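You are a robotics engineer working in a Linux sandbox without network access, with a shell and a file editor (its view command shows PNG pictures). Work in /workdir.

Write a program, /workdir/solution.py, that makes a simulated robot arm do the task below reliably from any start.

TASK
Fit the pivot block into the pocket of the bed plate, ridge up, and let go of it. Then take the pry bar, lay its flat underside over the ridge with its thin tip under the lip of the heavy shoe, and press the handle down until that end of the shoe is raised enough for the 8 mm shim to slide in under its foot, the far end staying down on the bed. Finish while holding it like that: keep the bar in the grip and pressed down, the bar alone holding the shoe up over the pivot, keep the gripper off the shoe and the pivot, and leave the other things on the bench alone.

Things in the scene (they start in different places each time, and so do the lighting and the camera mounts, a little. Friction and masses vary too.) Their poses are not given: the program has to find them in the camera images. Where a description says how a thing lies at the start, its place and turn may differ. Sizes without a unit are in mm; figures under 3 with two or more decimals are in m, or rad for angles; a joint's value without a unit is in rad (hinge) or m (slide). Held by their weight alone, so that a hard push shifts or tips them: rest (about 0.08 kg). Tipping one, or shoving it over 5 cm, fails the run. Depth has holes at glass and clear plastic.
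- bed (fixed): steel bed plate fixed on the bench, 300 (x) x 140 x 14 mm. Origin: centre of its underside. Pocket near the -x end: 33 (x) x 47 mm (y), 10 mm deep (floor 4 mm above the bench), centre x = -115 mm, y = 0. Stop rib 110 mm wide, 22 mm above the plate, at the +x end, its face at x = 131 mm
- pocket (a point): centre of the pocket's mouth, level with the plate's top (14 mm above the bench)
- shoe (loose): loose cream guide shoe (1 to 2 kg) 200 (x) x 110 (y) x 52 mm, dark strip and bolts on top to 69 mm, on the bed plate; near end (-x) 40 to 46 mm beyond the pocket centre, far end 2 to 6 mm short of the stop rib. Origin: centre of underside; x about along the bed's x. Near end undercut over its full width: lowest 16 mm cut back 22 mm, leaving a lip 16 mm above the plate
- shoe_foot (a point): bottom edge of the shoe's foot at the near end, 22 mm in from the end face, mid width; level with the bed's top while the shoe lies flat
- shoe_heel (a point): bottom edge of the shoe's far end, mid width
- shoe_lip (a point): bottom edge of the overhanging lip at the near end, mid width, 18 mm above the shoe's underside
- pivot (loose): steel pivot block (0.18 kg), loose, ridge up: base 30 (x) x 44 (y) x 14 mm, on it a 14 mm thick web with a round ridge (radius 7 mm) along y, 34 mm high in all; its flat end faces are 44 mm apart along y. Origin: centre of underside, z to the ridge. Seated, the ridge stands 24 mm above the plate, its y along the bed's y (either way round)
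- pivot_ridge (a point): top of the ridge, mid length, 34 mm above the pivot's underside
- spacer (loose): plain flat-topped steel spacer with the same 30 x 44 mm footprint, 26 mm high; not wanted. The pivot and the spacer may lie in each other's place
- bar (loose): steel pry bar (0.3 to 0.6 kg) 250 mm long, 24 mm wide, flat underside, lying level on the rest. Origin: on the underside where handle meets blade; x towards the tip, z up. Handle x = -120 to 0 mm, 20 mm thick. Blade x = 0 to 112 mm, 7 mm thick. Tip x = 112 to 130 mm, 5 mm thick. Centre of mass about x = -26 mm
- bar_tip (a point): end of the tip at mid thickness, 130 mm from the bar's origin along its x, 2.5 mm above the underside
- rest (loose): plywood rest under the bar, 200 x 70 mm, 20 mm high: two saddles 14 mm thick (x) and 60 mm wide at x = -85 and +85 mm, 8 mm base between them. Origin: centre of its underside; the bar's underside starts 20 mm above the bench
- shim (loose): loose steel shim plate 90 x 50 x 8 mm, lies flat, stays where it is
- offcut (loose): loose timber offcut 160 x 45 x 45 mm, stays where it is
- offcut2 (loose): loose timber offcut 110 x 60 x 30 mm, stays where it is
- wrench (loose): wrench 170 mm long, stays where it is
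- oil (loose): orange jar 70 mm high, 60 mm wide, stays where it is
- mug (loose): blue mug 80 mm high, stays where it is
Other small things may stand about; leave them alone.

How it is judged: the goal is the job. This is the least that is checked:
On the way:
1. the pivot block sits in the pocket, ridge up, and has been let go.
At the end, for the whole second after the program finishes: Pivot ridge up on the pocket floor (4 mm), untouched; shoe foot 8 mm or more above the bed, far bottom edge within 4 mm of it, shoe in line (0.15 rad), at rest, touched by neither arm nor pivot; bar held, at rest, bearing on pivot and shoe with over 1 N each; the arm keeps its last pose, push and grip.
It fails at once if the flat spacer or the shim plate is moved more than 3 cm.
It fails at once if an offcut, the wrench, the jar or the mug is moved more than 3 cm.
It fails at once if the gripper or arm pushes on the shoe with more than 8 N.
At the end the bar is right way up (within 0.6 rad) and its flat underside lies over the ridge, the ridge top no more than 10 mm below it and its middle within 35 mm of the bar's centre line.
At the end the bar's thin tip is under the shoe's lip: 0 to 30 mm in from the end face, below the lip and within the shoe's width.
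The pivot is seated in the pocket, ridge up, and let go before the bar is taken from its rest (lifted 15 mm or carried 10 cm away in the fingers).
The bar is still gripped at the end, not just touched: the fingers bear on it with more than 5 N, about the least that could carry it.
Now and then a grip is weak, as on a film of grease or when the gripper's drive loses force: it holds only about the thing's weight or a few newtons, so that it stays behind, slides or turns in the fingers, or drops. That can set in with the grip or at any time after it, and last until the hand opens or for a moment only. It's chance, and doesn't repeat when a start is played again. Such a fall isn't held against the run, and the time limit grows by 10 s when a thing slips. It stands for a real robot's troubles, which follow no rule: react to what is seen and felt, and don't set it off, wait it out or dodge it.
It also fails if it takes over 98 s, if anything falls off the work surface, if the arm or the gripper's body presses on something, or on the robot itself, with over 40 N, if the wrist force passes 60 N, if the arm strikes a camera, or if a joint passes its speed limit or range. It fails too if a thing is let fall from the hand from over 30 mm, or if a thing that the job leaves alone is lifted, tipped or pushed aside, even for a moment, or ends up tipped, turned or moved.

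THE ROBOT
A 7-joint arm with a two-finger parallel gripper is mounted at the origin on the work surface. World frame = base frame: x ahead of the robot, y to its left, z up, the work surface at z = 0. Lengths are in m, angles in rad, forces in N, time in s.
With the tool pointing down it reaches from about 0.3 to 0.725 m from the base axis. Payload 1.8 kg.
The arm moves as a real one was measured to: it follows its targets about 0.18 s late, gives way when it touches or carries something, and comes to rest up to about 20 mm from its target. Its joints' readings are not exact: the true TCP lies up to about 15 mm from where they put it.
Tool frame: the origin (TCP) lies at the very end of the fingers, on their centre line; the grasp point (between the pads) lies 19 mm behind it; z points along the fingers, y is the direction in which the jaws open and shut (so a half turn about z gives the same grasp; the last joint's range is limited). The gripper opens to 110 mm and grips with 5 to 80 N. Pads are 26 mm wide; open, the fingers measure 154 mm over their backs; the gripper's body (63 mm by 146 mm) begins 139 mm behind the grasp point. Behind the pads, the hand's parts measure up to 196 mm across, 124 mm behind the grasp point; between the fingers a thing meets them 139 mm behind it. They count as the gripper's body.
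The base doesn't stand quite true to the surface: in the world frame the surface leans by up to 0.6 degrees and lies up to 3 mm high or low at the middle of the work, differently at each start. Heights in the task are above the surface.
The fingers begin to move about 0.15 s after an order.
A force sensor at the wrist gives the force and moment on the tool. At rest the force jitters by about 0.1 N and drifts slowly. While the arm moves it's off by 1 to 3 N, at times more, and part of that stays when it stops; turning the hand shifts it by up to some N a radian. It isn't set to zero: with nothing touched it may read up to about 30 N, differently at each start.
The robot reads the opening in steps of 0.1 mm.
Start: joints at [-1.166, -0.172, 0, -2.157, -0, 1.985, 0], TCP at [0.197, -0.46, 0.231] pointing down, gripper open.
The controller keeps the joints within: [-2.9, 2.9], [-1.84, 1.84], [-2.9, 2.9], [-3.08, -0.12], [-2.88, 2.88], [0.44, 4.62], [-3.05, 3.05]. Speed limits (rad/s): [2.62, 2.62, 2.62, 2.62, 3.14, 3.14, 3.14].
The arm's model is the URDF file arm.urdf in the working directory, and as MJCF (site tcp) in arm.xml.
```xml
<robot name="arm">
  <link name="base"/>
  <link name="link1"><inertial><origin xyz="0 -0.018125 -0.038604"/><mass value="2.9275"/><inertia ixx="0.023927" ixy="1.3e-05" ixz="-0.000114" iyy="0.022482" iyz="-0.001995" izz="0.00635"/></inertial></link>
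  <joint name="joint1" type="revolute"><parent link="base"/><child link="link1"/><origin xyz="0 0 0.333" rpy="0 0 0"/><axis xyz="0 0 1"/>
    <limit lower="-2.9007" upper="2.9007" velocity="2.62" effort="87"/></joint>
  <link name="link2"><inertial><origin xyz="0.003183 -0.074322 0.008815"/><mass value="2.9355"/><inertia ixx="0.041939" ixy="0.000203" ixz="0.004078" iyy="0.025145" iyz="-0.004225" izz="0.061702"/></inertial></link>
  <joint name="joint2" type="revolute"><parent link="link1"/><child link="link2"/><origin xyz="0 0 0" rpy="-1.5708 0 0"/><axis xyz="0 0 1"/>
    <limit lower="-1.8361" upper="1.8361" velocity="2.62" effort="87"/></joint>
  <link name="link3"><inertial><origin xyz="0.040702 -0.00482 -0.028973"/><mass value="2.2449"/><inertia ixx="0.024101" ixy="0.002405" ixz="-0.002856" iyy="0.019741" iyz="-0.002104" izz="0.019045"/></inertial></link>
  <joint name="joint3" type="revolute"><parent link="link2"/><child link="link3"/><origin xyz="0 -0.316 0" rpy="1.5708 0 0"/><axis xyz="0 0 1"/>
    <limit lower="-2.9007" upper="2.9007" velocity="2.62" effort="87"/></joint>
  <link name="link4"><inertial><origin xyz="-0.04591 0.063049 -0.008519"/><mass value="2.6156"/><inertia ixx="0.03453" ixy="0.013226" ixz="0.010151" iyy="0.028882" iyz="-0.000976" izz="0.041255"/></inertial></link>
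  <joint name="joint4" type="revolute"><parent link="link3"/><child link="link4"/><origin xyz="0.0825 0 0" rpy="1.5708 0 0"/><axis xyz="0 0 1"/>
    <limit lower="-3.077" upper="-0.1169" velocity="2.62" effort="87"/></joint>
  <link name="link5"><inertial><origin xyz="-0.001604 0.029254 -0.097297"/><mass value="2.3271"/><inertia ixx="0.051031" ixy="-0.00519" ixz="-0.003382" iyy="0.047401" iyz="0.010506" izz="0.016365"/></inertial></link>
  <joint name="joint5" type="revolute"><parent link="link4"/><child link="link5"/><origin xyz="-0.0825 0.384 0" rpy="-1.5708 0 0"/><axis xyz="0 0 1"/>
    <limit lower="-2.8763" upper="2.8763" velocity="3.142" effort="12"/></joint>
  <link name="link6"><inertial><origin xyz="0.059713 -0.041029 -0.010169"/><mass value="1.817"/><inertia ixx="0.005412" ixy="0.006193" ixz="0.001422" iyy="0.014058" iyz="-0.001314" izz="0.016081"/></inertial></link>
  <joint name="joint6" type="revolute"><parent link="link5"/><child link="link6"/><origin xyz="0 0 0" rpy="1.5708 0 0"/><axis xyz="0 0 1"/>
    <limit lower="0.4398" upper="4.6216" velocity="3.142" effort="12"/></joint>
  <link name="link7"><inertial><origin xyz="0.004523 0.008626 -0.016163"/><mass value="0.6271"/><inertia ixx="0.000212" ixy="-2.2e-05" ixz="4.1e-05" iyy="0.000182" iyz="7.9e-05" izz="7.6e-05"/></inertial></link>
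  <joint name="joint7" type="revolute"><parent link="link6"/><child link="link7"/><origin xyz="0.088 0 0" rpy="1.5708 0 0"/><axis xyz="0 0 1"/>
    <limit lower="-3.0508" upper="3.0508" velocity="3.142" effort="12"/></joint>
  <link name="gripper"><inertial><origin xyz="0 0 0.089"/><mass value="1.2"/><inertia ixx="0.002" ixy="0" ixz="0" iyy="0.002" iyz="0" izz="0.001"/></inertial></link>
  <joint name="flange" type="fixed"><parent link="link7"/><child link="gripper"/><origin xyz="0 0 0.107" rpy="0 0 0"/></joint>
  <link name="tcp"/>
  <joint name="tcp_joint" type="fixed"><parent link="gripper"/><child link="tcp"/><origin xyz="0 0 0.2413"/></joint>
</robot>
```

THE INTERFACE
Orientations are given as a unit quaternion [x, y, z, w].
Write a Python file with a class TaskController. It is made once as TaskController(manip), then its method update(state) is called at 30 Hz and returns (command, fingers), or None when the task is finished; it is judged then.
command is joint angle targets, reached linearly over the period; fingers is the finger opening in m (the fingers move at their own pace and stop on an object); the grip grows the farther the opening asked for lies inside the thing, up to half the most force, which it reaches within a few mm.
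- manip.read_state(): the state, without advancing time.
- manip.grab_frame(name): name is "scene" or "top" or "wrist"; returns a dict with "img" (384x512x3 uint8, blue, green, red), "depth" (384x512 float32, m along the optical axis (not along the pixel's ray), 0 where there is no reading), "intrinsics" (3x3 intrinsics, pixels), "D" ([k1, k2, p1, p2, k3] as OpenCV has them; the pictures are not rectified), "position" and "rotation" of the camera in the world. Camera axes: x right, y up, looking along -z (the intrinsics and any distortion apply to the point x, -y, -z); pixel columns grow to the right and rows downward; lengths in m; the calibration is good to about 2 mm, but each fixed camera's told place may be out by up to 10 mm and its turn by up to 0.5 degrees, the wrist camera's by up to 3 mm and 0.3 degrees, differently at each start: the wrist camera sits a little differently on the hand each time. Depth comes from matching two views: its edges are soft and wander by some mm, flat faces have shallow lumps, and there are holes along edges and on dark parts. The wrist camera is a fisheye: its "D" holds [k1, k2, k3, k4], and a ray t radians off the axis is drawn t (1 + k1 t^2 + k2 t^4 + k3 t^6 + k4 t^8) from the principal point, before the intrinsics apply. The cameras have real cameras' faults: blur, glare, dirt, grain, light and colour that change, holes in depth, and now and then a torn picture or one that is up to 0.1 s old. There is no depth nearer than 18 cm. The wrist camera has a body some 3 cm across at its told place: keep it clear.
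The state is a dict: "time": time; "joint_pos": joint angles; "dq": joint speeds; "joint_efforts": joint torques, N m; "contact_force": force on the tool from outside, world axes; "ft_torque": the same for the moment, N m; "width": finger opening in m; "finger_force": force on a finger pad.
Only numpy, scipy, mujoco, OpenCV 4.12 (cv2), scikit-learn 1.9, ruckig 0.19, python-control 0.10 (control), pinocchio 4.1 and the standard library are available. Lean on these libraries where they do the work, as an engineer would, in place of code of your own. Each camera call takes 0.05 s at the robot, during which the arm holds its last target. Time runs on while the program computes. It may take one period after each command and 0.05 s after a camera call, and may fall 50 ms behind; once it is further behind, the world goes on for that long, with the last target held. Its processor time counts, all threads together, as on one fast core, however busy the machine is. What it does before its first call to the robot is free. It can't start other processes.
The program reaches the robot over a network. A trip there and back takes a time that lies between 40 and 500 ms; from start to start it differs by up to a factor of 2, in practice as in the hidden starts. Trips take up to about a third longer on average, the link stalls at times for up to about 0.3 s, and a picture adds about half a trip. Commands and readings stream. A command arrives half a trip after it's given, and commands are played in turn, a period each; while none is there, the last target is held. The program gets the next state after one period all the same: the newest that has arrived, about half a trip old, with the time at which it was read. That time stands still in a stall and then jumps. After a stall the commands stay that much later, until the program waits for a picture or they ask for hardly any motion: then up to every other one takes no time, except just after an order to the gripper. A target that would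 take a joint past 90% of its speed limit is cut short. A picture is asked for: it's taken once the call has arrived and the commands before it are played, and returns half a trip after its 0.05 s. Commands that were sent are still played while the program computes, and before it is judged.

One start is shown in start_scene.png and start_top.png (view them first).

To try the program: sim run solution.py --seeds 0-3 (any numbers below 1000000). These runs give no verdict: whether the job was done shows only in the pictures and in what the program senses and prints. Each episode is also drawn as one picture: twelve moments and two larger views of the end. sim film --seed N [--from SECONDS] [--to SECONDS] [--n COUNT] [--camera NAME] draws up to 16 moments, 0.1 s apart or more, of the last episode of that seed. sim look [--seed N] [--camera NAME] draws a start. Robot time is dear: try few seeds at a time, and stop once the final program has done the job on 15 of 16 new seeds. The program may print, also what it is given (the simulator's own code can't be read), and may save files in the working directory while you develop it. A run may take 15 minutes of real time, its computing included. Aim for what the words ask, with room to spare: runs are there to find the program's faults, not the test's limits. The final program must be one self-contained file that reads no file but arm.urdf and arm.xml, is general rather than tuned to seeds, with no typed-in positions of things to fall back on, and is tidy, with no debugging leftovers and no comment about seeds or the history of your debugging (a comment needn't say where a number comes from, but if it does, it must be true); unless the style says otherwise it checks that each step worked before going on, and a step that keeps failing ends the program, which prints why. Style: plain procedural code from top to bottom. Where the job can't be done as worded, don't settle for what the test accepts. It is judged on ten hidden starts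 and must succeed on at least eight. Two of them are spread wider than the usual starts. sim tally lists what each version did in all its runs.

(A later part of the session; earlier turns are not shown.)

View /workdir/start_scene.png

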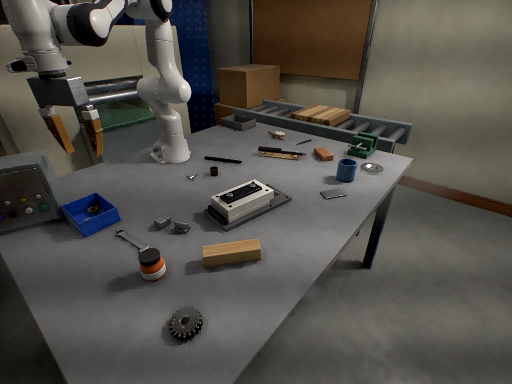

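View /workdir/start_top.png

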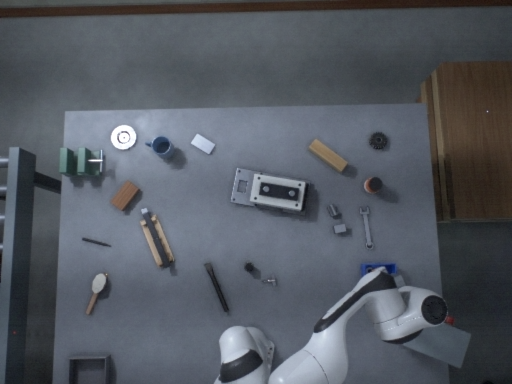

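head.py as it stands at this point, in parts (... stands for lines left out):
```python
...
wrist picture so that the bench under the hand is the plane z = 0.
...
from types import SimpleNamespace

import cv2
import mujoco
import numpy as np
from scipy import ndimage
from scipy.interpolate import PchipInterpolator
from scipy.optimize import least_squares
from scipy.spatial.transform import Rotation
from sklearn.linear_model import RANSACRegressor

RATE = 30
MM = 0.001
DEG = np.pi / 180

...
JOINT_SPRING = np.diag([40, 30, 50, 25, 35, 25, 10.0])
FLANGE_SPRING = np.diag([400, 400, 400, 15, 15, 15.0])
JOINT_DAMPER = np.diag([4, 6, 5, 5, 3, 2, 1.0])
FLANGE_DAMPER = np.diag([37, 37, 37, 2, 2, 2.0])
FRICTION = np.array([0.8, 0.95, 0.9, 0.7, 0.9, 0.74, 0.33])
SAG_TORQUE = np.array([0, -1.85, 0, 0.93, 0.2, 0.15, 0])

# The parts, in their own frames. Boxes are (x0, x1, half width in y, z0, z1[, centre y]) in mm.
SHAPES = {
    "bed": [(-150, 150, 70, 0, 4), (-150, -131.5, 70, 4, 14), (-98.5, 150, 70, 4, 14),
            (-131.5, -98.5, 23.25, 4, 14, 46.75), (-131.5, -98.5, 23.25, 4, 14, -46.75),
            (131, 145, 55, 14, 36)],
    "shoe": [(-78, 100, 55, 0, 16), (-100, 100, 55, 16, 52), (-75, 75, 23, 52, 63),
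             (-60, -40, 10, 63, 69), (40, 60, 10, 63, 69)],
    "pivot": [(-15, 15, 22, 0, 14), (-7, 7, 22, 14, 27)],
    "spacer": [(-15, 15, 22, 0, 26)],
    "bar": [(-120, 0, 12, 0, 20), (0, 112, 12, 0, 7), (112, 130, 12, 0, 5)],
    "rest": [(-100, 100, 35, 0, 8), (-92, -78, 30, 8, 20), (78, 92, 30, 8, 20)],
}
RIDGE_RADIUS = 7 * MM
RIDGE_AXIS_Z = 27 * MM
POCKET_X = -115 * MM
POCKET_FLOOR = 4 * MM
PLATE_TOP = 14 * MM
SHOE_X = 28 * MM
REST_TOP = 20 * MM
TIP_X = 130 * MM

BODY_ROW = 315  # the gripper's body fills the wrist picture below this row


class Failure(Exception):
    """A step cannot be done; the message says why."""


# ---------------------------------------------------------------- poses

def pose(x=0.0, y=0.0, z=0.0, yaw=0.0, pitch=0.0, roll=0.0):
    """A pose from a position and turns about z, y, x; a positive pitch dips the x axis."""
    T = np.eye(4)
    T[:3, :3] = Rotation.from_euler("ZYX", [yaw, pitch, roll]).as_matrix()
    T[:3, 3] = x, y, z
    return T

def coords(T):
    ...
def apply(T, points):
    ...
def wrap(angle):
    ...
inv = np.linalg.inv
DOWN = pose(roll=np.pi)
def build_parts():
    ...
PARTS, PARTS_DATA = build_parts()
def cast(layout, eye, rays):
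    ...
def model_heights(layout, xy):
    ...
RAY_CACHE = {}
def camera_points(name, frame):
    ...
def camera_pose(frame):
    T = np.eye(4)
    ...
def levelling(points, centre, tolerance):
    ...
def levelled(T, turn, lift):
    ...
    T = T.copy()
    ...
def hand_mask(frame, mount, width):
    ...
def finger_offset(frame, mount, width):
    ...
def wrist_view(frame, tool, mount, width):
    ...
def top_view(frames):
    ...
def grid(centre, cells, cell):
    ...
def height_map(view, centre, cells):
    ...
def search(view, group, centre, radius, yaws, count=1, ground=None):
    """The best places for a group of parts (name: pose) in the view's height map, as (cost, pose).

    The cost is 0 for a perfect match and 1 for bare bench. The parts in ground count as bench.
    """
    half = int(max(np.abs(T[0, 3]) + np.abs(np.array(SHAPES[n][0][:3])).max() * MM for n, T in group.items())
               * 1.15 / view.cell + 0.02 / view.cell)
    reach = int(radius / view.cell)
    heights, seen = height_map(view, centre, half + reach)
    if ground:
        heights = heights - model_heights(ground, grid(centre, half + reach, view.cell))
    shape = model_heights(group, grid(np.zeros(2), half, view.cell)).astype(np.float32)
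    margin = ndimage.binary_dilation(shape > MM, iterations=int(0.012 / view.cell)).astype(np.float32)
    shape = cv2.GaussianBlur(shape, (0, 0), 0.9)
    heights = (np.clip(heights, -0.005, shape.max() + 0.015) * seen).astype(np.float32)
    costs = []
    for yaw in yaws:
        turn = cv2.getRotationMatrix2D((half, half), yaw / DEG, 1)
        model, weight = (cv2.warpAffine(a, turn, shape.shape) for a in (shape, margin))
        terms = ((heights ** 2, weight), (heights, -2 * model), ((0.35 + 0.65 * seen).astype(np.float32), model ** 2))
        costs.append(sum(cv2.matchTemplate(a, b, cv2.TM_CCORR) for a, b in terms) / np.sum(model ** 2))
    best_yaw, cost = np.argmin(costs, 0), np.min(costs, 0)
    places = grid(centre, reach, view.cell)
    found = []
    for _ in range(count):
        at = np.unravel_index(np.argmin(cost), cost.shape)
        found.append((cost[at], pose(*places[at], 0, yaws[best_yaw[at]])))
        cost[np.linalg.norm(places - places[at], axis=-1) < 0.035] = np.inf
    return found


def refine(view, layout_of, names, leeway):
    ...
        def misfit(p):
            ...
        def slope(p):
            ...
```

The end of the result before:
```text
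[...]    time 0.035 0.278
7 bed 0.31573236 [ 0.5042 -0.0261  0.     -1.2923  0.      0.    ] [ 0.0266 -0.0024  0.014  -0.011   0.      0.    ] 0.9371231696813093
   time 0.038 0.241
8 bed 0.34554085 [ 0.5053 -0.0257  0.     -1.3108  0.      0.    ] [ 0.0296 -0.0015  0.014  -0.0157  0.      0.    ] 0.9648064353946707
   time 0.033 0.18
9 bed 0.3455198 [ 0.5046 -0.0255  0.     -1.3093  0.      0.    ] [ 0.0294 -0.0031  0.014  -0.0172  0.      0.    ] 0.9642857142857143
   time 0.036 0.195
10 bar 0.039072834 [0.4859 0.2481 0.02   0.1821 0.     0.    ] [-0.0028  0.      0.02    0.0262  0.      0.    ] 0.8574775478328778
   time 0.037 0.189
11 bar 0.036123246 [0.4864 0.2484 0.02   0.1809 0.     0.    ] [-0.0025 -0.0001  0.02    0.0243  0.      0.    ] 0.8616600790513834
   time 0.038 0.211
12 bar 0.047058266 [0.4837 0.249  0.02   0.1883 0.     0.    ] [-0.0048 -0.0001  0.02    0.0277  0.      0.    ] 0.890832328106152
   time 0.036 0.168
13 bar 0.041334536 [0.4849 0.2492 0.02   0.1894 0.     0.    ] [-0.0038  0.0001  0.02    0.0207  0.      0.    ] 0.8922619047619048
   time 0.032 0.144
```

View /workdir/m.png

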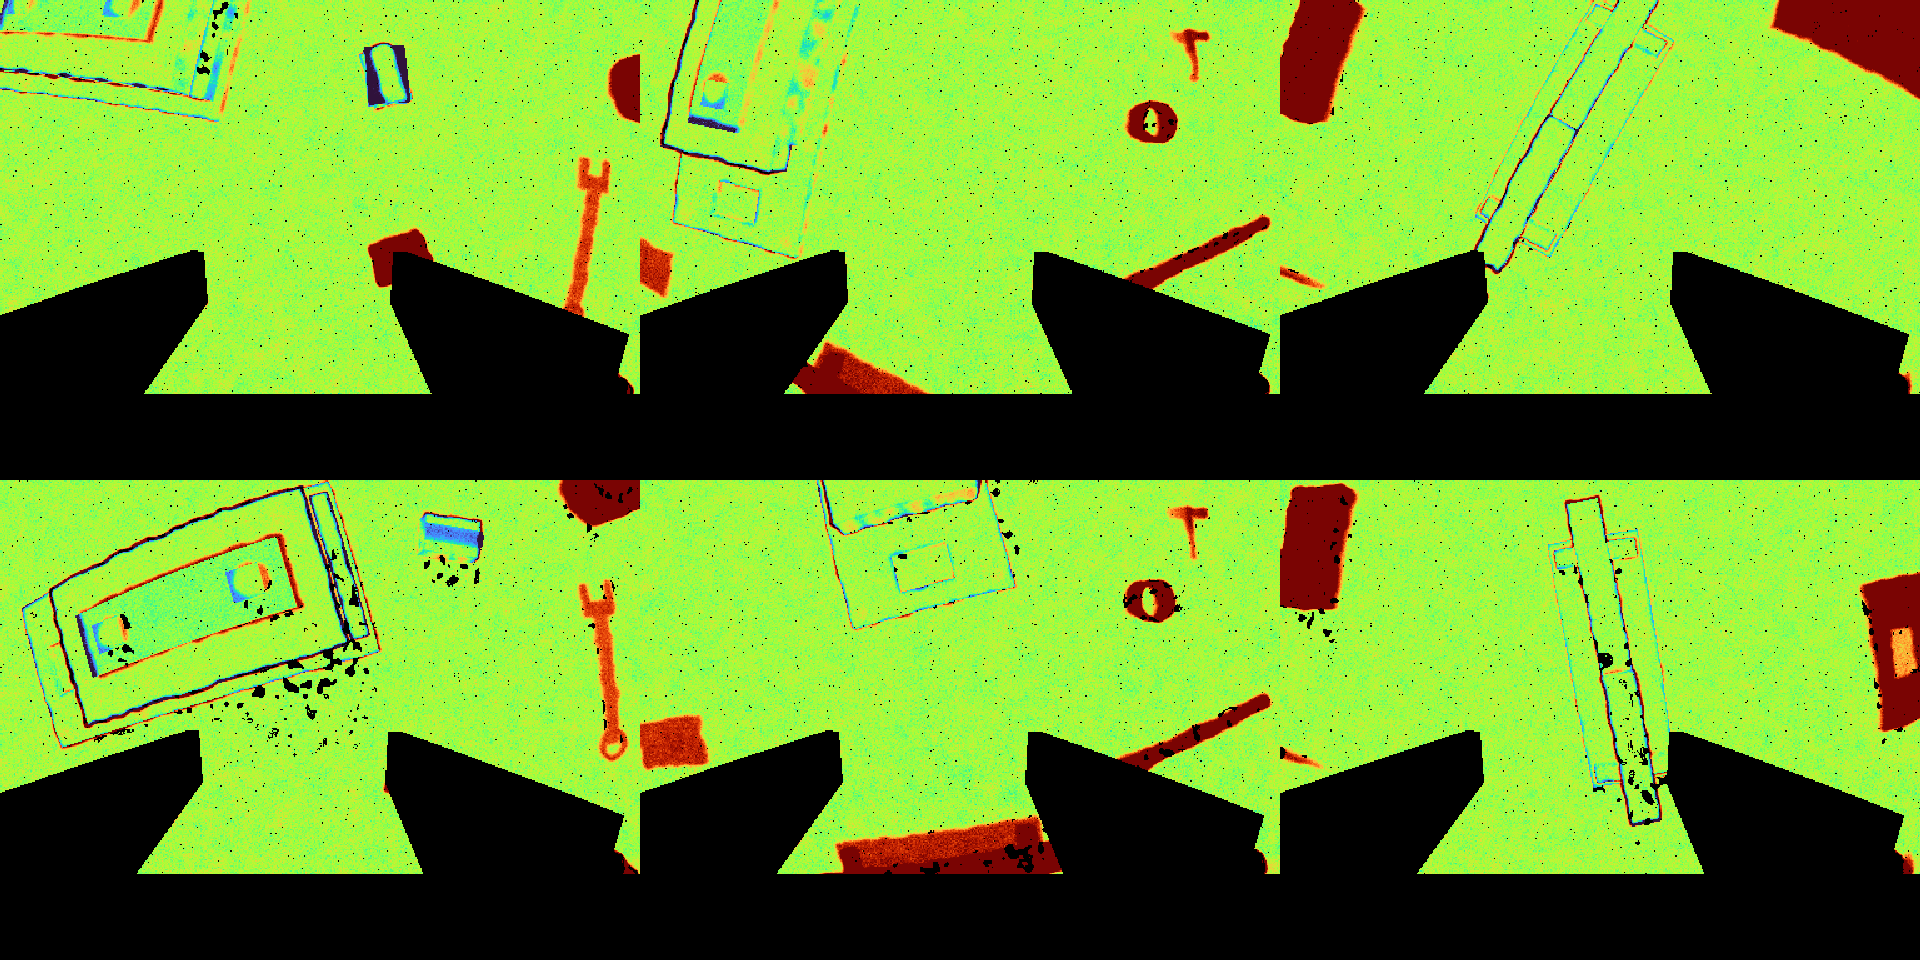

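```bash
cd /workdir; python - <<'E'
s=open('head.py').read()
s=s.replace("(-75, 75, 23, 52, 63),\n             (-60, -40, 10, 63, 69), (40, 60, 10, 63, 69)]","(-70, 80, 24, 52, 62),\n             (-55, -35, 10, 62, 69), (45, 65, 10, 62, 69)]")
s=s.replace('''    "spacer": [(-15, 15, 22, 0, 26)],\n''','')
s=s.replace('''        heights = heights - model_heights(ground, grid(centre, half + reach, view.cell))
''','''        known = ndimage.maximum_filter(model_heights(ground, grid(centre, half + reach, view.cell)), 3)
        heights[heights < known + 4 * MM] = 0
''')
s=s.replace('''class Failure(Exception):
    """A step cannot be done; the message says why."""
''','''class Failure(Exception):
    """The job cannot be finished; the message says why."""


class Retry(Exception):
    """A step went wrong in a way that calls for a fresh grip; the message says why."""
''')
s=s.replace("BODY_ROW = 315","""PIVOT_WIDTH = 44 * MM
PIVOT_WEIGHT = 1.8
BAR_WIDTH = 24 * MM
BAR_WEIGHT = 4.4  # nominal; the servo trim takes up the difference

GRIP_TILT = 22 * DEG  # the hand leans back over the handle, which keeps tip and shoe in view
TIP_DEPTH = 12 * MM  # how far the tip is slid under the lip
FOOT_LIFT = 13 * MM  # aimed for; the shim needs 8 mm
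FIRM_GRIP = 12.0  # a healthy grip reads several times this on a finger pad
ATTEMPTS = 4

BODY_ROW = 315""")
open('head.py','w').write(s)
E
cat > tail.py <<'E'


def locate(view, name, centre, radius, yaws, rests, ground):
    """Find a loose part that lies in about one of the poses in rests; None if it is not there."""
    guesses = [(cost, T @ rest) for rest in rests
               for cost, T in search(view, {name: rest}, centre, radius, yaws, 1, ground)]
    size = 0.1 if name == "bar" else 0.02
    for _, T in sorted(guesses, key=lambda guess: guess[0])[:3]:
        layout, agreement = refine(view, lambda p: {**ground, name: T @ pose(*p)}, [name],
                                   [5 * MM, 5 * MM, 5 * MM, 4 * MM / size, 4 * MM / size, 0.1])
        if agreement > 0.5:
            return layout[name]
    return None


def track(view, layout, names):
    """Shift and turn a layout on the bench as one piece to fit the view; None if it does not fit."""
    anchor = pose(*view.tool[:2, 3])

    def shifted(p):
        shift = anchor @ pose(p[0], p[1], 0, p[2]) @ inv(anchor)
        return {name: shift @ T if name in names else T for name, T in layout.items()}

    layout, agreement = refine(view, shifted, names, [5 * MM, 5 * MM, 0.04])
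    return layout if agreement > 0.6 else None


def survey(manip):
    """The rough layout of the bench, from the top camera."""
    view = top_view([manip.grab_frame("top") for _ in range(2)])
    middle = np.array([0.5, 0.0])
    turns = np.arange(0, 360, 9) * DEG
    cost, shoe = search(view, {"bed": pose(-SHOE_X), "shoe": pose(z=PLATE_TOP)}, middle, 0.3, turns)[0]
    if cost > 0.25:
        raise Failure("the top camera does not show the bed and shoe")
    cost, rest = search(view, {"bar": pose(z=REST_TOP), "rest": pose()}, middle, 0.5, turns)[0]
    if cost > 0.34:
        raise Failure("the top camera does not show the bar")
    bed = shoe @ pose(-SHOE_X)
    blocks = [T[:2, 3] for _, T in search(view, {"pivot": pose()}, middle, 0.5, turns[:20:4], 40)
              if 0.28 < np.hypot(*T[:2, 3]) < 0.76]
    heights, seen = height_map(view, middle, 150)
    heights = ndimage.uniform_filter(heights, 3) / np.maximum(ndimage.uniform_filter(seen * 1.0, 3), 0.1)
    tall = (heights > 0.015) & (heights < 0.12)
    return SimpleNamespace(fixture={"bed": bed, "shoe": bed @ pose(SHOE_X, 0, PLATE_TOP)}, rest=rest, blocks=blocks,
                           obstacles=np.c_[grid(middle, 150, view.cell)[tall], heights[tall]])


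def clear_height(scene, path, margin):
    """A height that passes over everything within margin of the bench points in path."""
    near = KDTree(np.reshape(path, (-1, 2))).query(scene.obstacles[:, :2])[0] < margin
    return np.max(scene.obstacles[near, 2], initial=0.03) + 0.015


# ---------------------------------------------------------------- the arm

ARM = mujoco.MjModel.from_xml_path("arm.xml")
ARM_DATA = mujoco.MjData(ARM)


def kinematics(q):
    """The TCP's pose in the base frame and its Jacobian."""
    ARM_DATA.qpos[:] = q
    mujoco.mj_fwdPosition(ARM, ARM_DATA)
    T, J = np.eye(4), np.zeros((6, 7))
    T[:3, :3], T[:3, 3] = ARM_DATA.site("tcp").xmat.reshape(3, 3), ARM_DATA.site("tcp").xpos
    mujoco.mj_jacSite(ARM, ARM_DATA, J[:3], J[3:], ARM.site("tcp").id)
    return T, J


def joints_for(T, q):
    """Joint angles near q that put the TCP at T, leaving the third joint where it is."""
    for _ in range(8):
        now, J = kinematics(q)
        error = np.r_[T[:3, 3] - now[:3, 3], Rotation.from_matrix(T[:3, :3] @ now[:3, :3].T).as_rotvec()]
        if np.abs(error).max() < 1e-6:
            break
        J[:, 2] = 0
        q = q + np.linalg.lstsq(J, error, rcond=1e-4)[0]
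    if np.abs(error).max() > MM or np.any(q < ARM.jnt_range[:, 0] + 0.05) or np.any(q > ARM.jnt_range[:, 1] - 0.05):
        raise Failure(f"the hand cannot reach {T[:3, 3].round(3)}")
    return q


def servo(q):
    """The servo's stiffness and damping, the arm's inertia and the TCP's Jacobian at q."""
    J = kinematics(q)[1]
    flange, inertia = np.zeros((6, 7)), np.zeros((7, 7))
    mujoco.mj_jacBody(ARM, ARM_DATA, flange[:3], flange[3:], ARM.body("gripper").id)
    mujoco.mj_fullM(ARM, ARM_DATA, inertia)
    return (JOINT_SPRING + flange.T @ FLANGE_SPRING @ flange, JOINT_DAMPER + flange.T @ FLANGE_DAMPER @ flange,
            inertia, J)


def tick(robot, q, dither=True):
    """One period of following the joint reference q; raises Retry if the held thing is gone.

    The target leads q by the torque for damping, inertia, friction, load and push. Slow joints
    also get a dither as strong as their friction, so that they creep home instead of sticking.
    """
    speed = (q - robot.q) * RATE
    stiffness, damping, inertia, J = servo(q)
    fast = np.tanh(np.abs(speed) / 0.04)
    robot.ticks += 1
    shake = (1 if robot.ticks % 4 < 2 else -1) * dither
    torque = (robot.trim + damping @ speed + inertia @ (speed - robot.speed) * RATE
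              + FRICTION * ((0.6 + 0.35 * fast) * np.tanh(speed / 0.003) + (1 - fast) * shake)
              + J.T @ (robot.push + [0, 0, robot.load, 0, 0, 0]))
    robot.q, robot.speed = q, speed
    yield q + np.linalg.solve(stiffness, torque), robot.fingers
    if robot.held and robot.state["width"] < robot.held - 5 * MM:
        robot.held, robot.load, robot.speed, robot.push = 0.0, 0.0, np.zeros(7), np.zeros(6)
        robot.lost_at = kinematics(robot.state["joint_pos"])[0]
        raise Retry("it left the fingers")


def hold(robot, seconds, dither=True):
    for _ in range(round(seconds * RATE)):
        yield from tick(robot, robot.q, dither)


def tool_target(robot):
    """Where the TCP is meant to be just now, in the bench frame."""
    return levelled(kinematics(robot.q)[0], *robot.level)


def follow(robot, path, seconds, load=None, push=None):
    """Run smoothly along path(0..1), blending to a new load and push (a wrench at the TCP)."""
    turn, lift = robot.level
    loads = robot.load, robot.load if load is None else load
    pushes = robot.push, np.zeros(6) if push is None else push
    for u in np.linspace(0, 1, round(seconds * RATE) + 1)[1:]:
        u = u ** 3 * (10 - 15 * u + 6 * u * u)
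        robot.load = (1 - u) * loads[0] + u * loads[1]
        robot.push = (1 - u) * pushes[0] + u * pushes[1]
        yield from tick(robot, joints_for(levelled(path(u), turn.T, -lift), robot.q))


def move(robot, *targets, speed=0.4, load=None, push=None):
    """Move the TCP through the target poses without stopping."""
    points = np.array([coords(T @ DOWN) for T in (tool_target(robot), *targets)])
    azimuth = np.arctan2(points[:, 1], points[:, 0])
    points[:, 3] = azimuth + wrap(points[:, 3] - azimuth)
    legs = np.linalg.norm(np.diff(points, axis=0) * [1, 1, 1, 0.22, 0.3, 0.3], axis=1)
    knots = np.r_[0, np.cumsum(np.sqrt(legs + 1e-6))]
    spline = PchipInterpolator(knots / knots[-1], points)
    seconds = max(0.35, 1.875 * legs.sum() / speed, 2.4 * np.sqrt(legs.sum() * len(legs)))
    yield from follow(robot, lambda u: pose(*spline(u)) @ DOWN, seconds, load, push)


def rise(robot, height, load=None):
    """Move straight up until the TCP is at least at the given height."""
    T = tool_target(robot)
    T[2, 3] = max(T[2, 3], height)
    yield from move(robot, T, speed=0.2, load=load)


def look(robot, settle=0.3, touching=False):
    """Come to rest and return a wrist view. Unless touching something, learn the servo's trim."""
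    yield from hold(robot, settle)
    for _ in range(ATTEMPTS):
        yield from hold(robot, 1 / RATE, dither=False)
        frame = robot.manip.grab_frame("wrist")
        robot.state = robot.manip.read_state()
        tool = camera_pose(frame) @ inv(robot.told_mount)
        offset = None if robot.held else finger_offset(frame, robot.told_mount, robot.state["width"])
        if offset is not None:
            robot.offsets.append(offset)
        mount = pose(y=-np.median(robot.offsets or [0])) @ robot.told_mount
        view = wrist_view(frame, tool, mount, robot.state["width"])
        if view:
            break
    else:
        raise Failure("the wrist camera does not show the bench")
    robot.level = view.level
    view.force = np.array(robot.state["contact_force"])
    if not touching:
        q = np.array(robot.state["joint_pos"])
        robot.trim = robot.trim + 0.7 * servo(q)[0] @ np.clip(robot.q - q, -0.02, 0.02)
        robot.q = q
    return view


def grip(robot, width):
    """Close gently on a thing of the given width; raises Retry unless it is held firmly."""
    for robot.fingers in np.linspace(robot.fingers, width - 14 * MM, 12):
        yield from hold(robot, 1 / RATE)
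    for _ in range(round(1.3 * RATE)):
        yield from hold(robot, 1 / RATE)
        if robot.state["finger_force"] > 2 * FIRM_GRIP:
            break
    if robot.state["finger_force"] < FIRM_GRIP or abs(robot.state["width"] - width) > 5 * MM:
        raise Retry(f"poor grip ({robot.state['width'] / MM:.0f} mm, {robot.state['finger_force']:.0f} N)")
    robot.held = width


def release(robot, opening):
    """Open the fingers, taking load and push off the arm as they let go."""
    robot.held, robot.fingers = 0.0, opening
    T = tool_target(robot)
    yield from follow(robot, lambda u: T, 0.4, load=0.0)
    for _ in range(2 * RATE):
        if robot.state["width"] > opening - 4 * MM:
            return
        yield from hold(robot, 1 / RATE)
    raise Failure("the fingers do not open")


def in_hand(view, name, grasp, others):
    """The held part's pose in the tool frame, looked for near grasp; None if it is not there."""
    pads = pose(z=-0.012)
    sideways = 2 * MM if name == "bar" else 0.01 * MM
    size = 0.1 if name == "bar" else 0.03
    for turn in np.array([0, 1, -1, 2, -2, 3, -3, 4, -4]) * 0.012 / size:
        def placed(p):
            slip = pads @ pose(p[0], p[1], p[2], p[3], p[4] + turn) @ inv(pads)
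            return {**others, name: view.tool @ slip @ grasp}

        layout, agreement = refine(view, placed, [name], [4 * MM, sideways, 4 * MM, sideways / size, 4 * MM / size])
        if agreement > 0.55:
            return inv(view.tool) @ layout[name]
    return None


def report(robot, text):
    print(f"{robot.state['time']:5.1f} s  {text}")


# ---------------------------------------------------------------- seating the pivot

def viewpoint(place, yaw, height):
    """A tool pose from which the wrist camera sees place just ahead of the fingers."""
    return pose(*place, height, yaw) @ pose(-0.03) @ DOWN


def find_pivot(robot, scene, places):
    """Look at the given places in turn until the pivot is seen ridge up."""
    for place in places:
        robot.fingers = 0.11
        yield from move(robot, viewpoint(place, -1.3, 0.13), speed=0.5)
        view = yield from look(robot, 0.15)
        ground = scene.fixture if scene.fixture_seen else {}
        pivot = locate(view, "pivot", place, 0.24, np.arange(0, 180, 15) * DEG, [pose(), pose(z=PLATE_TOP)], ground)
        if pivot is not None and pivot[2, 2] > 0.9:
            return pivot
    raise Failure("the pivot is nowhere to be seen ridge up")


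def pick_pivot(robot, scene, pivot):
    """Grip the pivot by its end faces and lift it a little. Returns its pose in the tool frame."""
    x, y, z, yaw = coords(pivot)[:4]
    middle_yaw = coords(scene.fixture["bed"])[3] / 2
    pivot = pose(x, y, z, middle_yaw + wrap(2 * (yaw - middle_yaw)) / 2)
    hand = pose(z=17 * MM) @ DOWN
    robot.fingers = PIVOT_WIDTH + 18 * MM
    yield from move(robot, pose(z=0.1) @ pivot @ hand @ pose(z=0.02), pose(z=0.04) @ pivot @ hand)
    view = yield from look(robot)
    layout = track(view, {"pivot": pivot}, ["pivot"])
    if layout is None:
        raise Retry("it is not where it was seen")
    yield from move(robot, pose(z=0.025) @ layout["pivot"] @ hand, layout["pivot"] @ hand, speed=0.12)
    yield from hold(robot, 0.15)
    yield from grip(robot, PIVOT_WIDTH)
    yield from rise(robot, z + 0.045, load=PIVOT_WEIGHT)
    return inv(hand)


def carry_pivot(robot, scene, grasp):
    """Carry the pivot round the shoe, no higher than need be, to just short of the pocket."""
    bed = scene.fixture["bed"]
    here = apply(inv(bed), tool_target(robot)[:3, 3])[:2]
    aside = 0.16 * np.sign(apply(inv(bed), np.zeros(3))[1])
    route = [here]
    if here[0] > POCKET_X + 0.03:
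        if here[1] / aside < 0.8:
            route.append([here[0], 0.8 * aside])
        route += [[min(here[0] - 0.03, 0.1), aside], [POCKET_X - 0.02, aside]]
    route = apply(bed, np.c_[route + [[POCKET_X - 0.045, 0]], np.zeros(len(route) + 1)])[:, :2]
    height = clear_height(scene, np.linspace(route[:-1], route[1:], 20), 0.06)
    start, end = coords(tool_target(robot) @ DOWN)[3], coords(bed)[3]
    poses = [pose(*xy, height, yaw) @ inv(grasp) for xy, yaw in zip(route, np.linspace(start, end, len(route)))]
    yield from rise(robot, poses[0][2, 3])
    yield from move(robot, *poses[1:], speed=0.35)


def measure_fixture(view, scene, others):
    """Find the bed and the shoe on it afresh."""
    x, y, _, yaw = coords(scene.fixture["bed"])[:4]
    group = {"bed": pose(), "shoe": pose(SHOE_X, 0, PLATE_TOP)}
    bed = search(view, group, np.array([x, y]), 0.05, yaw + np.arange(-12, 13, 2) * DEG)[0][1]

    def placed(p):
        about_pocket = bed @ pose(POCKET_X + p[0], p[1], 0, p[2]) @ pose(-POCKET_X)
        return {**others, "bed": about_pocket,
                "shoe": bed @ pose(SHOE_X - 0.1 + p[3], p[4], PLATE_TOP, p[5]) @ pose(0.1)}

    layout, agreement = refine(view, placed, ["bed", "shoe"], [5 * MM, 5 * MM, 0.04] * 2)
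    if agreement < 0.6:
        raise Failure("the bed and shoe do not look as described")
    scene.fixture = {name: layout[name] for name in group}
    scene.fixture_seen = True


def pocket_pose(scene):
    """The pose of a pivot seated in the middle of the pocket."""
    return scene.fixture["bed"] @ pose(POCKET_X, 0, POCKET_FLOOR)


def held_pivot(view, scene, grasp):
    grasp = in_hand(view, "pivot", grasp, scene.fixture)
    if grasp is None or -grasp[2, 2] < np.cos(25 * DEG) or not 13 * MM < grasp[2, 3] < 30 * MM:
        raise Retry("it has shifted too far in the fingers")
    return grasp


def insert_pivot(robot, scene, grasp):
    """Line the held pivot up over the pocket and lower it in. Returns once it is on the floor."""
    view = yield from look(robot)
    grasp = held_pivot(view, scene, grasp)
    measure_fixture(view, scene, {"pivot": view.tool @ grasp})
    hover = pose(z=15 * MM)
    for _ in range(ATTEMPTS):
        for _ in range(ATTEMPTS):
            yield from move(robot, pocket_pose(scene) @ hover @ inv(grasp), speed=0.12)
            view = yield from look(robot, 0.5)
            grasp = held_pivot(view, scene, grasp)
            layout = track(view, {**scene.fixture, "pivot": view.tool @ grasp}, ["bed", "shoe"])
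            if layout:
                scene.fixture = {name: layout[name] for name in scene.fixture}
            error = coords(inv(pocket_pose(scene)) @ view.tool @ grasp)
            report(robot, f"over the pocket, off by {(error[:2] / MM).round(1)} mm")
            if np.abs(error[:2]).max() < 1.0 * MM:
                break
        seat = pocket_pose(scene) @ inv(grasp)
        press = np.array([0, 0, -1.5, 0, 0, 0])
        yield from move(robot, pose(z=12 * MM) @ seat, seat, speed=0.025, push=press)
        view = yield from look(robot, touching=True)
        if (view.tool @ grasp)[2, 3] > POCKET_FLOOR + 3 * MM:
            report(robot, "the pivot is caught on the rim; feeling for the pocket")
            yield from move(robot, pose(z=7 * MM) @ seat, push=press)
            yield from follow(robot, lambda u: pose(*7 * MM * np.sin(np.pi * u) * np.array(
                [np.cos(8 * np.pi * u), np.sin(8 * np.pi * u)]), 7 * MM) @ seat, 3.5, push=press)
            yield from move(robot, seat, push=2 * press)
            view = yield from look(robot, touching=True)
        grasp = held_pivot(view, scene, grasp)
        if (view.tool @ grasp)[2, 3] < POCKET_FLOOR + 3 * MM:
            return
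        yield from move(robot, pose(z=15 * MM) @ seat)
    raise Retry("it does not go into the pocket")


def set_down(robot, scene, lowest):
    """Lower what the hand holds until the TCP is at lowest over the known ground, then let go."""
    T = tool_target(robot)
    T[2, 3] = lowest + model_heights({"bed": scene.fixture["bed"]}, grid(T[:2, 3], 4, 5 * MM)).max()
    yield from move(robot, T, speed=0.1)
    yield from hold(robot, 0.3)


def seat_pivot(robot, scene):
    """Get the pivot into the pocket, let go of it and check that it sits there."""
    places = scene.blocks[:ATTEMPTS]
    for _ in range(ATTEMPTS):
        pivot = yield from find_pivot(robot, scene, places)
        robot.lost_at = None
        try:
            grasp = yield from pick_pivot(robot, scene, pivot)
            report(robot, "pivot picked up")
            yield from carry_pivot(robot, scene, grasp)
            yield from insert_pivot(robot, scene, grasp)
            yield from release(robot, PIVOT_WIDTH + 18 * MM)
            robot.fingers = 0.11
            seat = pocket_pose(scene)
            yield from move(robot, seat @ pose(z=0.05) @ DOWN, seat @ pose(-0.04, 0, 0.1) @ DOWN, speed=0.25)
            view = yield from look(robot, 0.15)
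            measure_fixture(view, scene, {"pivot": seat})
            seat = pocket_pose(scene)
            layout, agreement = refine(view, lambda p: {**scene.fixture, "pivot": seat @ pose(*p)}, ["pivot"],
                                       [3 * MM, 3 * MM, 5 * MM, 0.05, 0.1, 0.1])
            error = coords(inv(seat) @ layout["pivot"])
            if agreement < 0.5 or np.abs(error[:3]).max() > 3 * MM:
                raise Retry("it does not sit on the pocket's floor")
            scene.fixture["pivot"] = seat @ pose(error[0], error[1], 0, error[3])
            report(robot, f"pivot seated and let go, {(error[:3] / MM).round(1)} mm from the pocket's middle")
            return
        except Retry as why:
            report(robot, f"pivot: {why}")
        if robot.held:
            try:
                yield from set_down(robot, scene, 17 * MM)
            except Retry:
                pass
        last = tool_target(robot) if robot.lost_at is None else robot.lost_at
        yield from release(robot, PIVOT_WIDTH + 18 * MM)
        yield from rise(robot, 0.12)
        places = [last[:2, 3], pivot[:2, 3], pocket_pose(scene)[:2, 3]]
    raise Failure("the pivot could not be seated")


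# ---------------------------------------------------------------- levering the shoe

def bar_hand(bar):
    """The tool pose in the bar's frame for gripping the handle at the centre of mass."""
    depth = max(-2 * MM, 6.5 * MM - apply(bar, [-0.02, 0, 0])[2])
    return pose(-0.021, 0, depth, pitch=-GRIP_TILT) @ DOWN


def pick_bar(robot, scene, guess):
    """Find the bar near guess, grip its handle and lift it. Returns its pose in the tool frame."""
    x, y, _, yaw = coords(guess)[:4]
    robot.fingers = 0.11
    yield from move(robot, viewpoint((x, y), yaw, 0.14) @ pose(pitch=GRIP_TILT / 2), speed=0.5)
    view = yield from look(robot, 0.15)
    bar = locate(view, "bar", np.array([x, y]), 0.06, yaw + np.arange(-12, 13, 3) * DEG, [pose(z=REST_TOP)],
                 scene.fixture)
    if bar is None:
        raise Failure("the bar is nowhere to be seen")
    hand = bar_hand(bar)
    robot.fingers = BAR_WIDTH + 24 * MM
    yield from move(robot, pose(z=0.035) @ bar @ hand, speed=0.3)
    view = yield from look(robot)
    layout = track(view, {"bar": bar}, ["bar"])
    if layout is None:
        raise Retry("it is not where it was seen")
    bar = layout["bar"]
    scene.bar_home = bar
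    yield from move(robot, pose(z=0.022) @ bar @ hand, bar @ hand, speed=0.12)
    view = yield from look(robot, 0.15, touching=True)
    scene.empty_force = view.force
    yield from grip(robot, BAR_WIDTH)
    yield from rise(robot, bar[2, 3] + 0.03, load=BAR_WEIGHT)
    return inv(hand)


def ridge_frame(scene):
    """On the ridge's axis at mid length, x along the bed."""
    return pose(*apply(scene.fixture["pivot"], [0, 0, RIDGE_AXIS_Z]), coords(scene.fixture["bed"])[3])


def bar_over_ridge(scene, slope, reach, gap=0.0):
    """The bar's pose when it dips by slope, gap above the ridge, with its tip reach beyond it."""
    return ridge_frame(scene) @ pose(pitch=slope) @ pose(reach - TIP_X, 0, RIDGE_RADIUS + gap)


def tip_depth(shoe, bar):
    """How far the bar's tip is in from the shoe's end face."""
    return apply(inv(shoe) @ bar, [TIP_X, 0, 2.5 * MM])[0] + 0.1


def watch_bar(view, scene, grasp):
    """Update the fixture's pose from the view and return the bar's pose in the tool frame."""
    grasp = in_hand(view, "bar", grasp, scene.fixture)
    if grasp is None:
        raise Retry("it has shifted too far in the fingers")
    layout = track(view, {**scene.fixture, "bar": view.tool @ grasp}, list(scene.fixture))
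    if layout:
        scene.fixture = {name: layout[name] for name in scene.fixture}
    return grasp


def slide_under_lip(robot, scene, grasp):
    """Bring the bar over the ridge and slide its tip under the lip. Returns grasp, slope and reach."""
    lip = apply(inv(ridge_frame(scene)) @ scene.fixture["shoe"], [-0.1, 0, 0])[0]
    gap = 1.5 * MM
    slope = np.arctan(24.5 * MM / (lip + TIP_DEPTH))
    reach = (lip + TIP_DEPTH - (RIDGE_RADIUS + gap) * np.sin(slope)) / np.cos(slope)

    start, end = coords(tool_target(robot) @ grasp), coords(bar_over_ridge(scene, 0.0, -0.025))
    end[3] = start[3] + wrap(end[3] - start[3])
    swept = [apply(pose(*p), np.linspace([-0.12, 0, 0], [TIP_X, 0, 0], 12))[:, :2] for p in np.linspace(start, end, 15)]
    height = clear_height(scene, swept, 0.045)
    yield from rise(robot, (pose(*start[:2], height, start[3]) @ inv(grasp))[2, 3])
    yield from move(robot, pose(*end[:2], height, end[3]) @ inv(grasp),
                    bar_over_ridge(scene, slope, reach - 0.045, 0.02) @ inv(grasp), speed=0.35)
    view = yield from look(robot)
    grasp = watch_bar(view, scene, grasp)
    for _ in range(ATTEMPTS):
        yield from move(robot, bar_over_ridge(scene, slope, reach - 0.023, 2 * gap) @ inv(grasp), speed=0.1)
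        view = yield from look(robot, 0.4)
        grasp = watch_bar(view, scene, grasp)
        scene.carrying_force = view.force
        yield from move(robot, *(bar_over_ridge(scene, slope, reach - back, gap) @ inv(grasp) for back in (0.02, 0)),
                        speed=0.04)
        view = yield from look(robot, touching=True)
        grasp = watch_bar(view, scene, grasp)
        depth = tip_depth(scene.fixture["shoe"], view.tool @ grasp)
        report(robot, f"tip {depth / MM:.1f} mm under the lip")
        if depth > TIP_DEPTH - 5 * MM:
            return grasp, slope, reach
    raise Retry("its tip does not go under the lip")


def measure_lift(view, scene, bar):
    """The shoe's pose, tipped about its heel, and the height of its foot over the bed."""
    flat = scene.fixture["shoe"]
    tip = apply(inv(flat) @ bar, [TIP_X, 0, 5 * MM])
    for guess in (max(0.0, (tip[2] - 16 * MM) / (0.1 - tip[0])), 0.0):
        def placed(p):
            shoe = flat @ pose(0.1 + p[0], p[1], pitch=guess + p[2]) @ pose(-0.1)
            return {**scene.fixture, "bar": bar, "shoe": shoe}

        layout, agreement = refine(view, placed, ["shoe"], [3 * MM, 3 * MM, 0.03])
        if agreement > 0.5:
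            return layout["shoe"], apply(layout["shoe"], [-0.078, 0, 0])[2] - PLATE_TOP
    return None, 0.0


def press_handle(robot, scene, grasp, slope, reach):
    """Roll the bar over the ridge until the shoe's foot is up, and check that it all holds."""
    weight = np.clip(scene.empty_force[2] - scene.carrying_force[2], 3, 6)
    press = weight + 1.5
    goal = -1 * DEG
    for _ in range(ATTEMPTS + 2):
        def rolled(u):
            turn = u * (slope - goal)
            return bar_over_ridge(scene, slope - turn, reach + RIDGE_RADIUS * turn) @ inv(grasp)

        ridge = ridge_frame(scene)
        force = np.array([0, 0, -press])
        moment = np.cross(ridge[:3, 3] - rolled(1)[:3, 3], force) - 0.38 * ridge[:3, 1]
        push = np.r_[force, moment]
        yield from move(robot, rolled(0), speed=0.05, push=0.6 * push)
        yield from follow(robot, rolled, 0.5 + 4 * abs(slope - goal), push=push)
        view = yield from look(robot, 0.4, touching=True)
        grasp = in_hand(view, "bar", grasp, scene.fixture)
        if grasp is None:
            raise Retry("it has shifted too far in the fingers")
        bar = view.tool @ grasp
        shoe, lift = measure_lift(view, scene, bar)
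        layout = track(view, {**scene.fixture, "bar": bar, "shoe": shoe}, ["bed", "pivot"])
        depth = tip_depth(shoe, bar)
        gap = -apply(inv(bar), ridge[:3, 3])[2] - RIDGE_RADIUS
        pressed = view.force[2] - scene.empty_force[2]
        report(robot, f"foot {lift / MM:.1f} mm up, tip {depth / MM:.1f} mm in, bar {gap / MM:.1f} mm over the ridge, "
                      f"hand pressing {pressed:.1f} N, grip {robot.state['finger_force']:.0f} N, w {weight:.1f} pitch {coords(bar)[4]/DEG:.1f}")
        if abs(lift - FOOT_LIFT) < 2.5 * MM:
            return
        slope, reach = goal, reach + RIDGE_RADIUS * (slope - goal)
        goal -= np.clip((FOOT_LIFT - lift) / reach, -0.1, 0.1)
    raise Retry("the shoe does not come up")


def lever_shoe(robot, scene):
    grasp = yield from pick_bar(robot, scene, scene.rest)
    report(robot, "bar picked up")
    grasp, slope, reach = yield from slide_under_lip(robot, scene, grasp)
    yield from press_handle(robot, scene, grasp, slope, reach)


# ---------------------------------------------------------------- the job

def do_job(robot):
    try:
        frame = robot.manip.grab_frame("wrist")
        robot.state = robot.manip.read_state()
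        robot.q = np.array(robot.state["joint_pos"])
        robot.told_mount = inv(kinematics(robot.q)[0]) @ camera_pose(frame)
        scene = survey(robot.manip)
        scene.fixture_seen = False
        yield from seat_pivot(robot, scene)
        yield from lever_shoe(robot, scene)
        report(robot, "done: the bar holds the shoe up")
    except (Failure, Retry) as why:
        report(robot, f"giving up: {why}")


class TaskController:
    def __init__(self, manip):
        self.robot = SimpleNamespace(
            manip=manip, state=None, ticks=0,
            q=None, speed=np.zeros(7), trim=SAG_TORQUE, load=0.0, push=np.zeros(6),
            fingers=0.11, held=0.0, lost_at=None,
            level=(np.eye(3), 0.0), told_mount=None, offsets=[])
        self.job = do_job(self.robot)

    def update(self, state):
        self.robot.state = state
        return next(self.job, None)
E
sed -i 's/^from scipy.spatial.transform import Rotation/from scipy.spatial import KDTree\n&/' head.py
cat head.py tail.py > solution.py
cat > hook.py <<'E'

# ---- development logging only
import pickle, traceback
_LOG=[];_FR=[];_FIT=[]
_wv=wrist_view
def wrist_view(frame,tool,mount,width):
    v=_wv(frame,tool,mount,width); _FR.append(dict(frame=dict(frame),tool=tool,mount=mount,width=width,t=_R.state['time'],fits=[],ref=kinematics(_R.q)[0],st=_R.state))
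    print('      look %d t=%.1f referr'%(len(_FR)-1,_R.state['time']),((tool-kinematics(_R.q)[0])[:3,3]*1e3).round(1),'F',np.round(_R.state['contact_force'],1),'ff %.0f w %.1f'%(_R.state['finger_force'],width*1e3)); return v
_rf=refine
def refine(view,layout_of,names,leeway):
    l,a=_rf(view,layout_of,names,leeway); l0=layout_of(np.zeros(len(leeway))); _FR[-1]['fits'].append((names,l,a))
    d=coords(inv(l0[names[0]])@l[names[0]]); print('         fit',names,'%.2f'%a,(d[:3]*1e3).round(1),(d[3:]/DEG).round(1)); return l,a
_tv=top_view;_TOP=[]
def top_view(frames): _TOP.extend(dict(f) for f in frames); return _tv(frames)
_TC=TaskController
class TaskController(_TC):
    def update(s,st):
        global _R
        _R=s.robot
        try: r=_TC.update(s,st)
        except Exception: print(traceback.format_exc()); r=None
        if r is not None: _LOG.append((st,r,_R.q.copy()))
        if r is None or (st['time']>96 and not getattr(s,'sv',0)):
            s.sv=1; n='data/run_%d.pkl'%int(_TOP[0]['position'][0]*1e6); print(n); pickle.dump((_LOG,_FR,_TOP),open(n,'wb'))
        return r
E
cat > go.sh <<'E'
cat solution.py hook.py $2 > dev.py; sim run dev.py --seeds $1
E
python -c "
import mujoco;print(mujoco.mj_fullM.__doc__)
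from solution import *; print(servo(np.array([0,0,0,-2,0,2,0.]))[2].diagonal())" && sh go.sh 1
```

```text
mj_fullM(m: mujoco._structs.MjModel, d: mujoco._structs.MjData, dst: typing.Annotated[numpy.typing.NDArray[numpy.float64], "[m, n]", "flags.writeable", "flags.c_contiguous"]) -> None

Convert sparse inertia matrix into full (i.e. dense) matrix.

[1.81113802 2.51358132 1.68562325 1.34170473 0.11958377 0.12692459
 0.03593549]
seed 1: ran (38.09 s, 2.46 s of it while the program computed)
  peaks (forces smoothed over 0.04 s; joint_speed as a share of its limit): {'wrist_N': 7.15, 'joint_speed': 0.58}
  printed:
          look 0 t=2.7 referr [0.6 0.2 0.8] F [ 0.9 -6.7 -3.2] ff 0 w 110.0
             fit ['pivot'] 0.80 [-1.  -0.6 -0.1] [ 6.  -0.6 -1.9]
          look 1 t=5.1 referr [-0.5  0.6  0.1] F [ 0.9 -6.8 -3. ] ff 0 w 62.0
             fit ['pivot'] 0.84 [-0.3 -0.2  0. ] [2.5 0.  0. ]
      7.0 s  pivot picked up
          look 2 t=10.8 referr [-0.4 -0.9  0.1] F [ 1.1 -6.6 -4.8] ff 40 w 41.4
             fit ['pivot'] 0.89 [-0.3 -0.   0.8] [0.  0.4 0. ]
             fit ['bed', 'shoe'] 0.94 [3.2 1.1 0. ] [1. 0. 0.]
          look 3 t=13.1 referr [0.2 0.6 0.3] F [ 0.9 -6.7 -4.6] ff 40 w 41.4
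             fit ['pivot'] 0.92 [0.  0.  0.2] [-0.   0.3  0. ]
             fit ['bed', 'shoe'] 0.90 [-0.2 -1.4  0. ] [-0.  0.  0.]
     13.1 s  over the pocket, off by [-0.3  1.8] mm
          look 4 t=14.2 referr [ 0.7 -0.7 -0.2] F [ 1.1 -7.  -5. ] ff 40 w 41.4
             fit ['pivot'] 0.88 [-0.2  0.  -0.3] [-0.  1. -0.]
             fit ['bed', 'shoe'] 0.91 [1.9 0.6 0. ] [0.6 0.  0. ]
     14.2 s  over the pocket, off by [-1.2  1.1] mm
          look 5 t=15.4 referr [ 0.3 -0.2 -0.6] F [ 1.1 -6.9 -4.9] ff 40 w 41.4
             fit ['pivot'] 0.87 [ 0.8  0.  -0.3] [-0.  -2.4  0. ]
             fit ['bed', 'shoe'] 0.92 [-0.9  0.2  0. ] [-0.1  0.   0. ]
     15.4 s  over the pocket, off by [ 2.  -0.2] mm
          look 6 t=16.6 referr [-0.5 -0.   0.5] F [ 1.2 -7.2 -5. ] ff 40 w 41.4
             fit ['pivot'] 0.89 [-0.3 -0.   0.2] [0. 0. 0.]
             fit ['bed', 'shoe'] 0.90 [ 0.2 -0.6  0. ] [-0.3  0.   0. ]
     16.6 s  over the pocket, off by [-0.6 -0.3] mm
          look 7 t=18.6 referr [ 0.3 -0.1 -0. ] F [ 1.2 -7.1 -3.3] ff 40 w 41.4
             fit ['pivot'] 0.94 [0.2 0.  0.4] [-0.  -0.3  0. ]
          look 8 t=20.5 referr [-0.   1.3 -0.2] F [ 1.7 -7.3 -3.1] ff 0 w 110.0
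             fit ['bed', 'shoe'] 0.92 [2.5 0.9 0. ] [0.3 0.  0. ]
             fit ['pivot'] 0.81 [ 1.   0.5 -0.1] [-1.7 -2.2  1.1]
     20.5 s  pivot seated and let go, [ 1.   0.5 -0.1] mm from the pocket's middle
          look 9 t=22.8 referr [ 0.8 -0.8 -0.4] F [ 1.4 -6.8 -2.9] ff 0 w 110.0
             fit ['bar'] 0.86 [-2.5  0.3 -0.1] [-1.1  0.1  2.6]
          look 10 t=24.2 referr [ 1.2 -0.7 -0.4] F [ 0.7 -6.3 -3. ] ff 0 w 48.0
             fit ['bar'] 0.90 [-2.1  4.6 -0.2] [ 0.3  0.  -0. ]
          look 11 t=25.4 referr [ 0.1 -0.3  0.8] F [ 1.1 -6.3 -2.9] ff 0 w 48.0
     26.4 s  bar picked up
          look 12 t=30.0 referr [-1.2  0.4 -1.6] F [ 0.9 -7.1 -8. ] ff 40 w 21.9
             fit ['bar'] 0.92 [-1.8  0.2 -1.8] [-0.1  0.   0. ]
             fit ['bed', 'shoe', 'pivot'] 0.91 [0.3 0.9 0. ] [-0.2  0.   0. ]
          look 13 t=31.4 referr [-0.  -0.5 -0.3] F [ 1.1 -7.3 -7.9] ff 40 w 21.9
             fit ['bar'] 0.92 [-0.8 -0.2  0.1] [ 0.1  0.1 -0. ]
             fit ['bed', 'shoe', 'pivot'] 0.93 [-0.4  0.3  0. ] [0.1 0.  0. ]
          look 14 t=33.2 referr [-0.6  0.6  0.9] F [ 1.1 -7.  -7.7] ff 40 w 21.9
             fit ['bar'] 0.94 [-0. -0. -0.] [-0.  0. -0.]
             fit ['bed', 'shoe', 'pivot'] 0.93 [ 0.2 -0.3  0. ] [-0.1  0.   0. ]
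     33.2 s  tip 12.0 mm under the lip
          look 15 t=36.6 referr [-0.9  2.3 -2. ] F [ 0.9 -7.  -2.6] ff 40 w 21.8
             fit ['bar'] 0.94 [-0.8 -0.1  0.5] [ 0.1 -0.6 -0. ]
             fit ['shoe'] 0.94 [-4.1  4.2 -0.3] [-0.  0. -0.]
             fit ['bed', 'pivot'] 0.94 [-5.4  3.4  0. ] [0.6 0.  0. ]
     36.6 s  foot 14.1 mm up, tip 15.6 mm in, bar 0.1 mm over the ridge, hand pressing 0.3 N, grip 40 N, w 5.0 pitch -1.7
     36.6 s  done: the bar holds the shoe up
    data/run_316256.pkl
seed 1 drawn, picture: /workdir/pics/film_4_1.png
1 run
```

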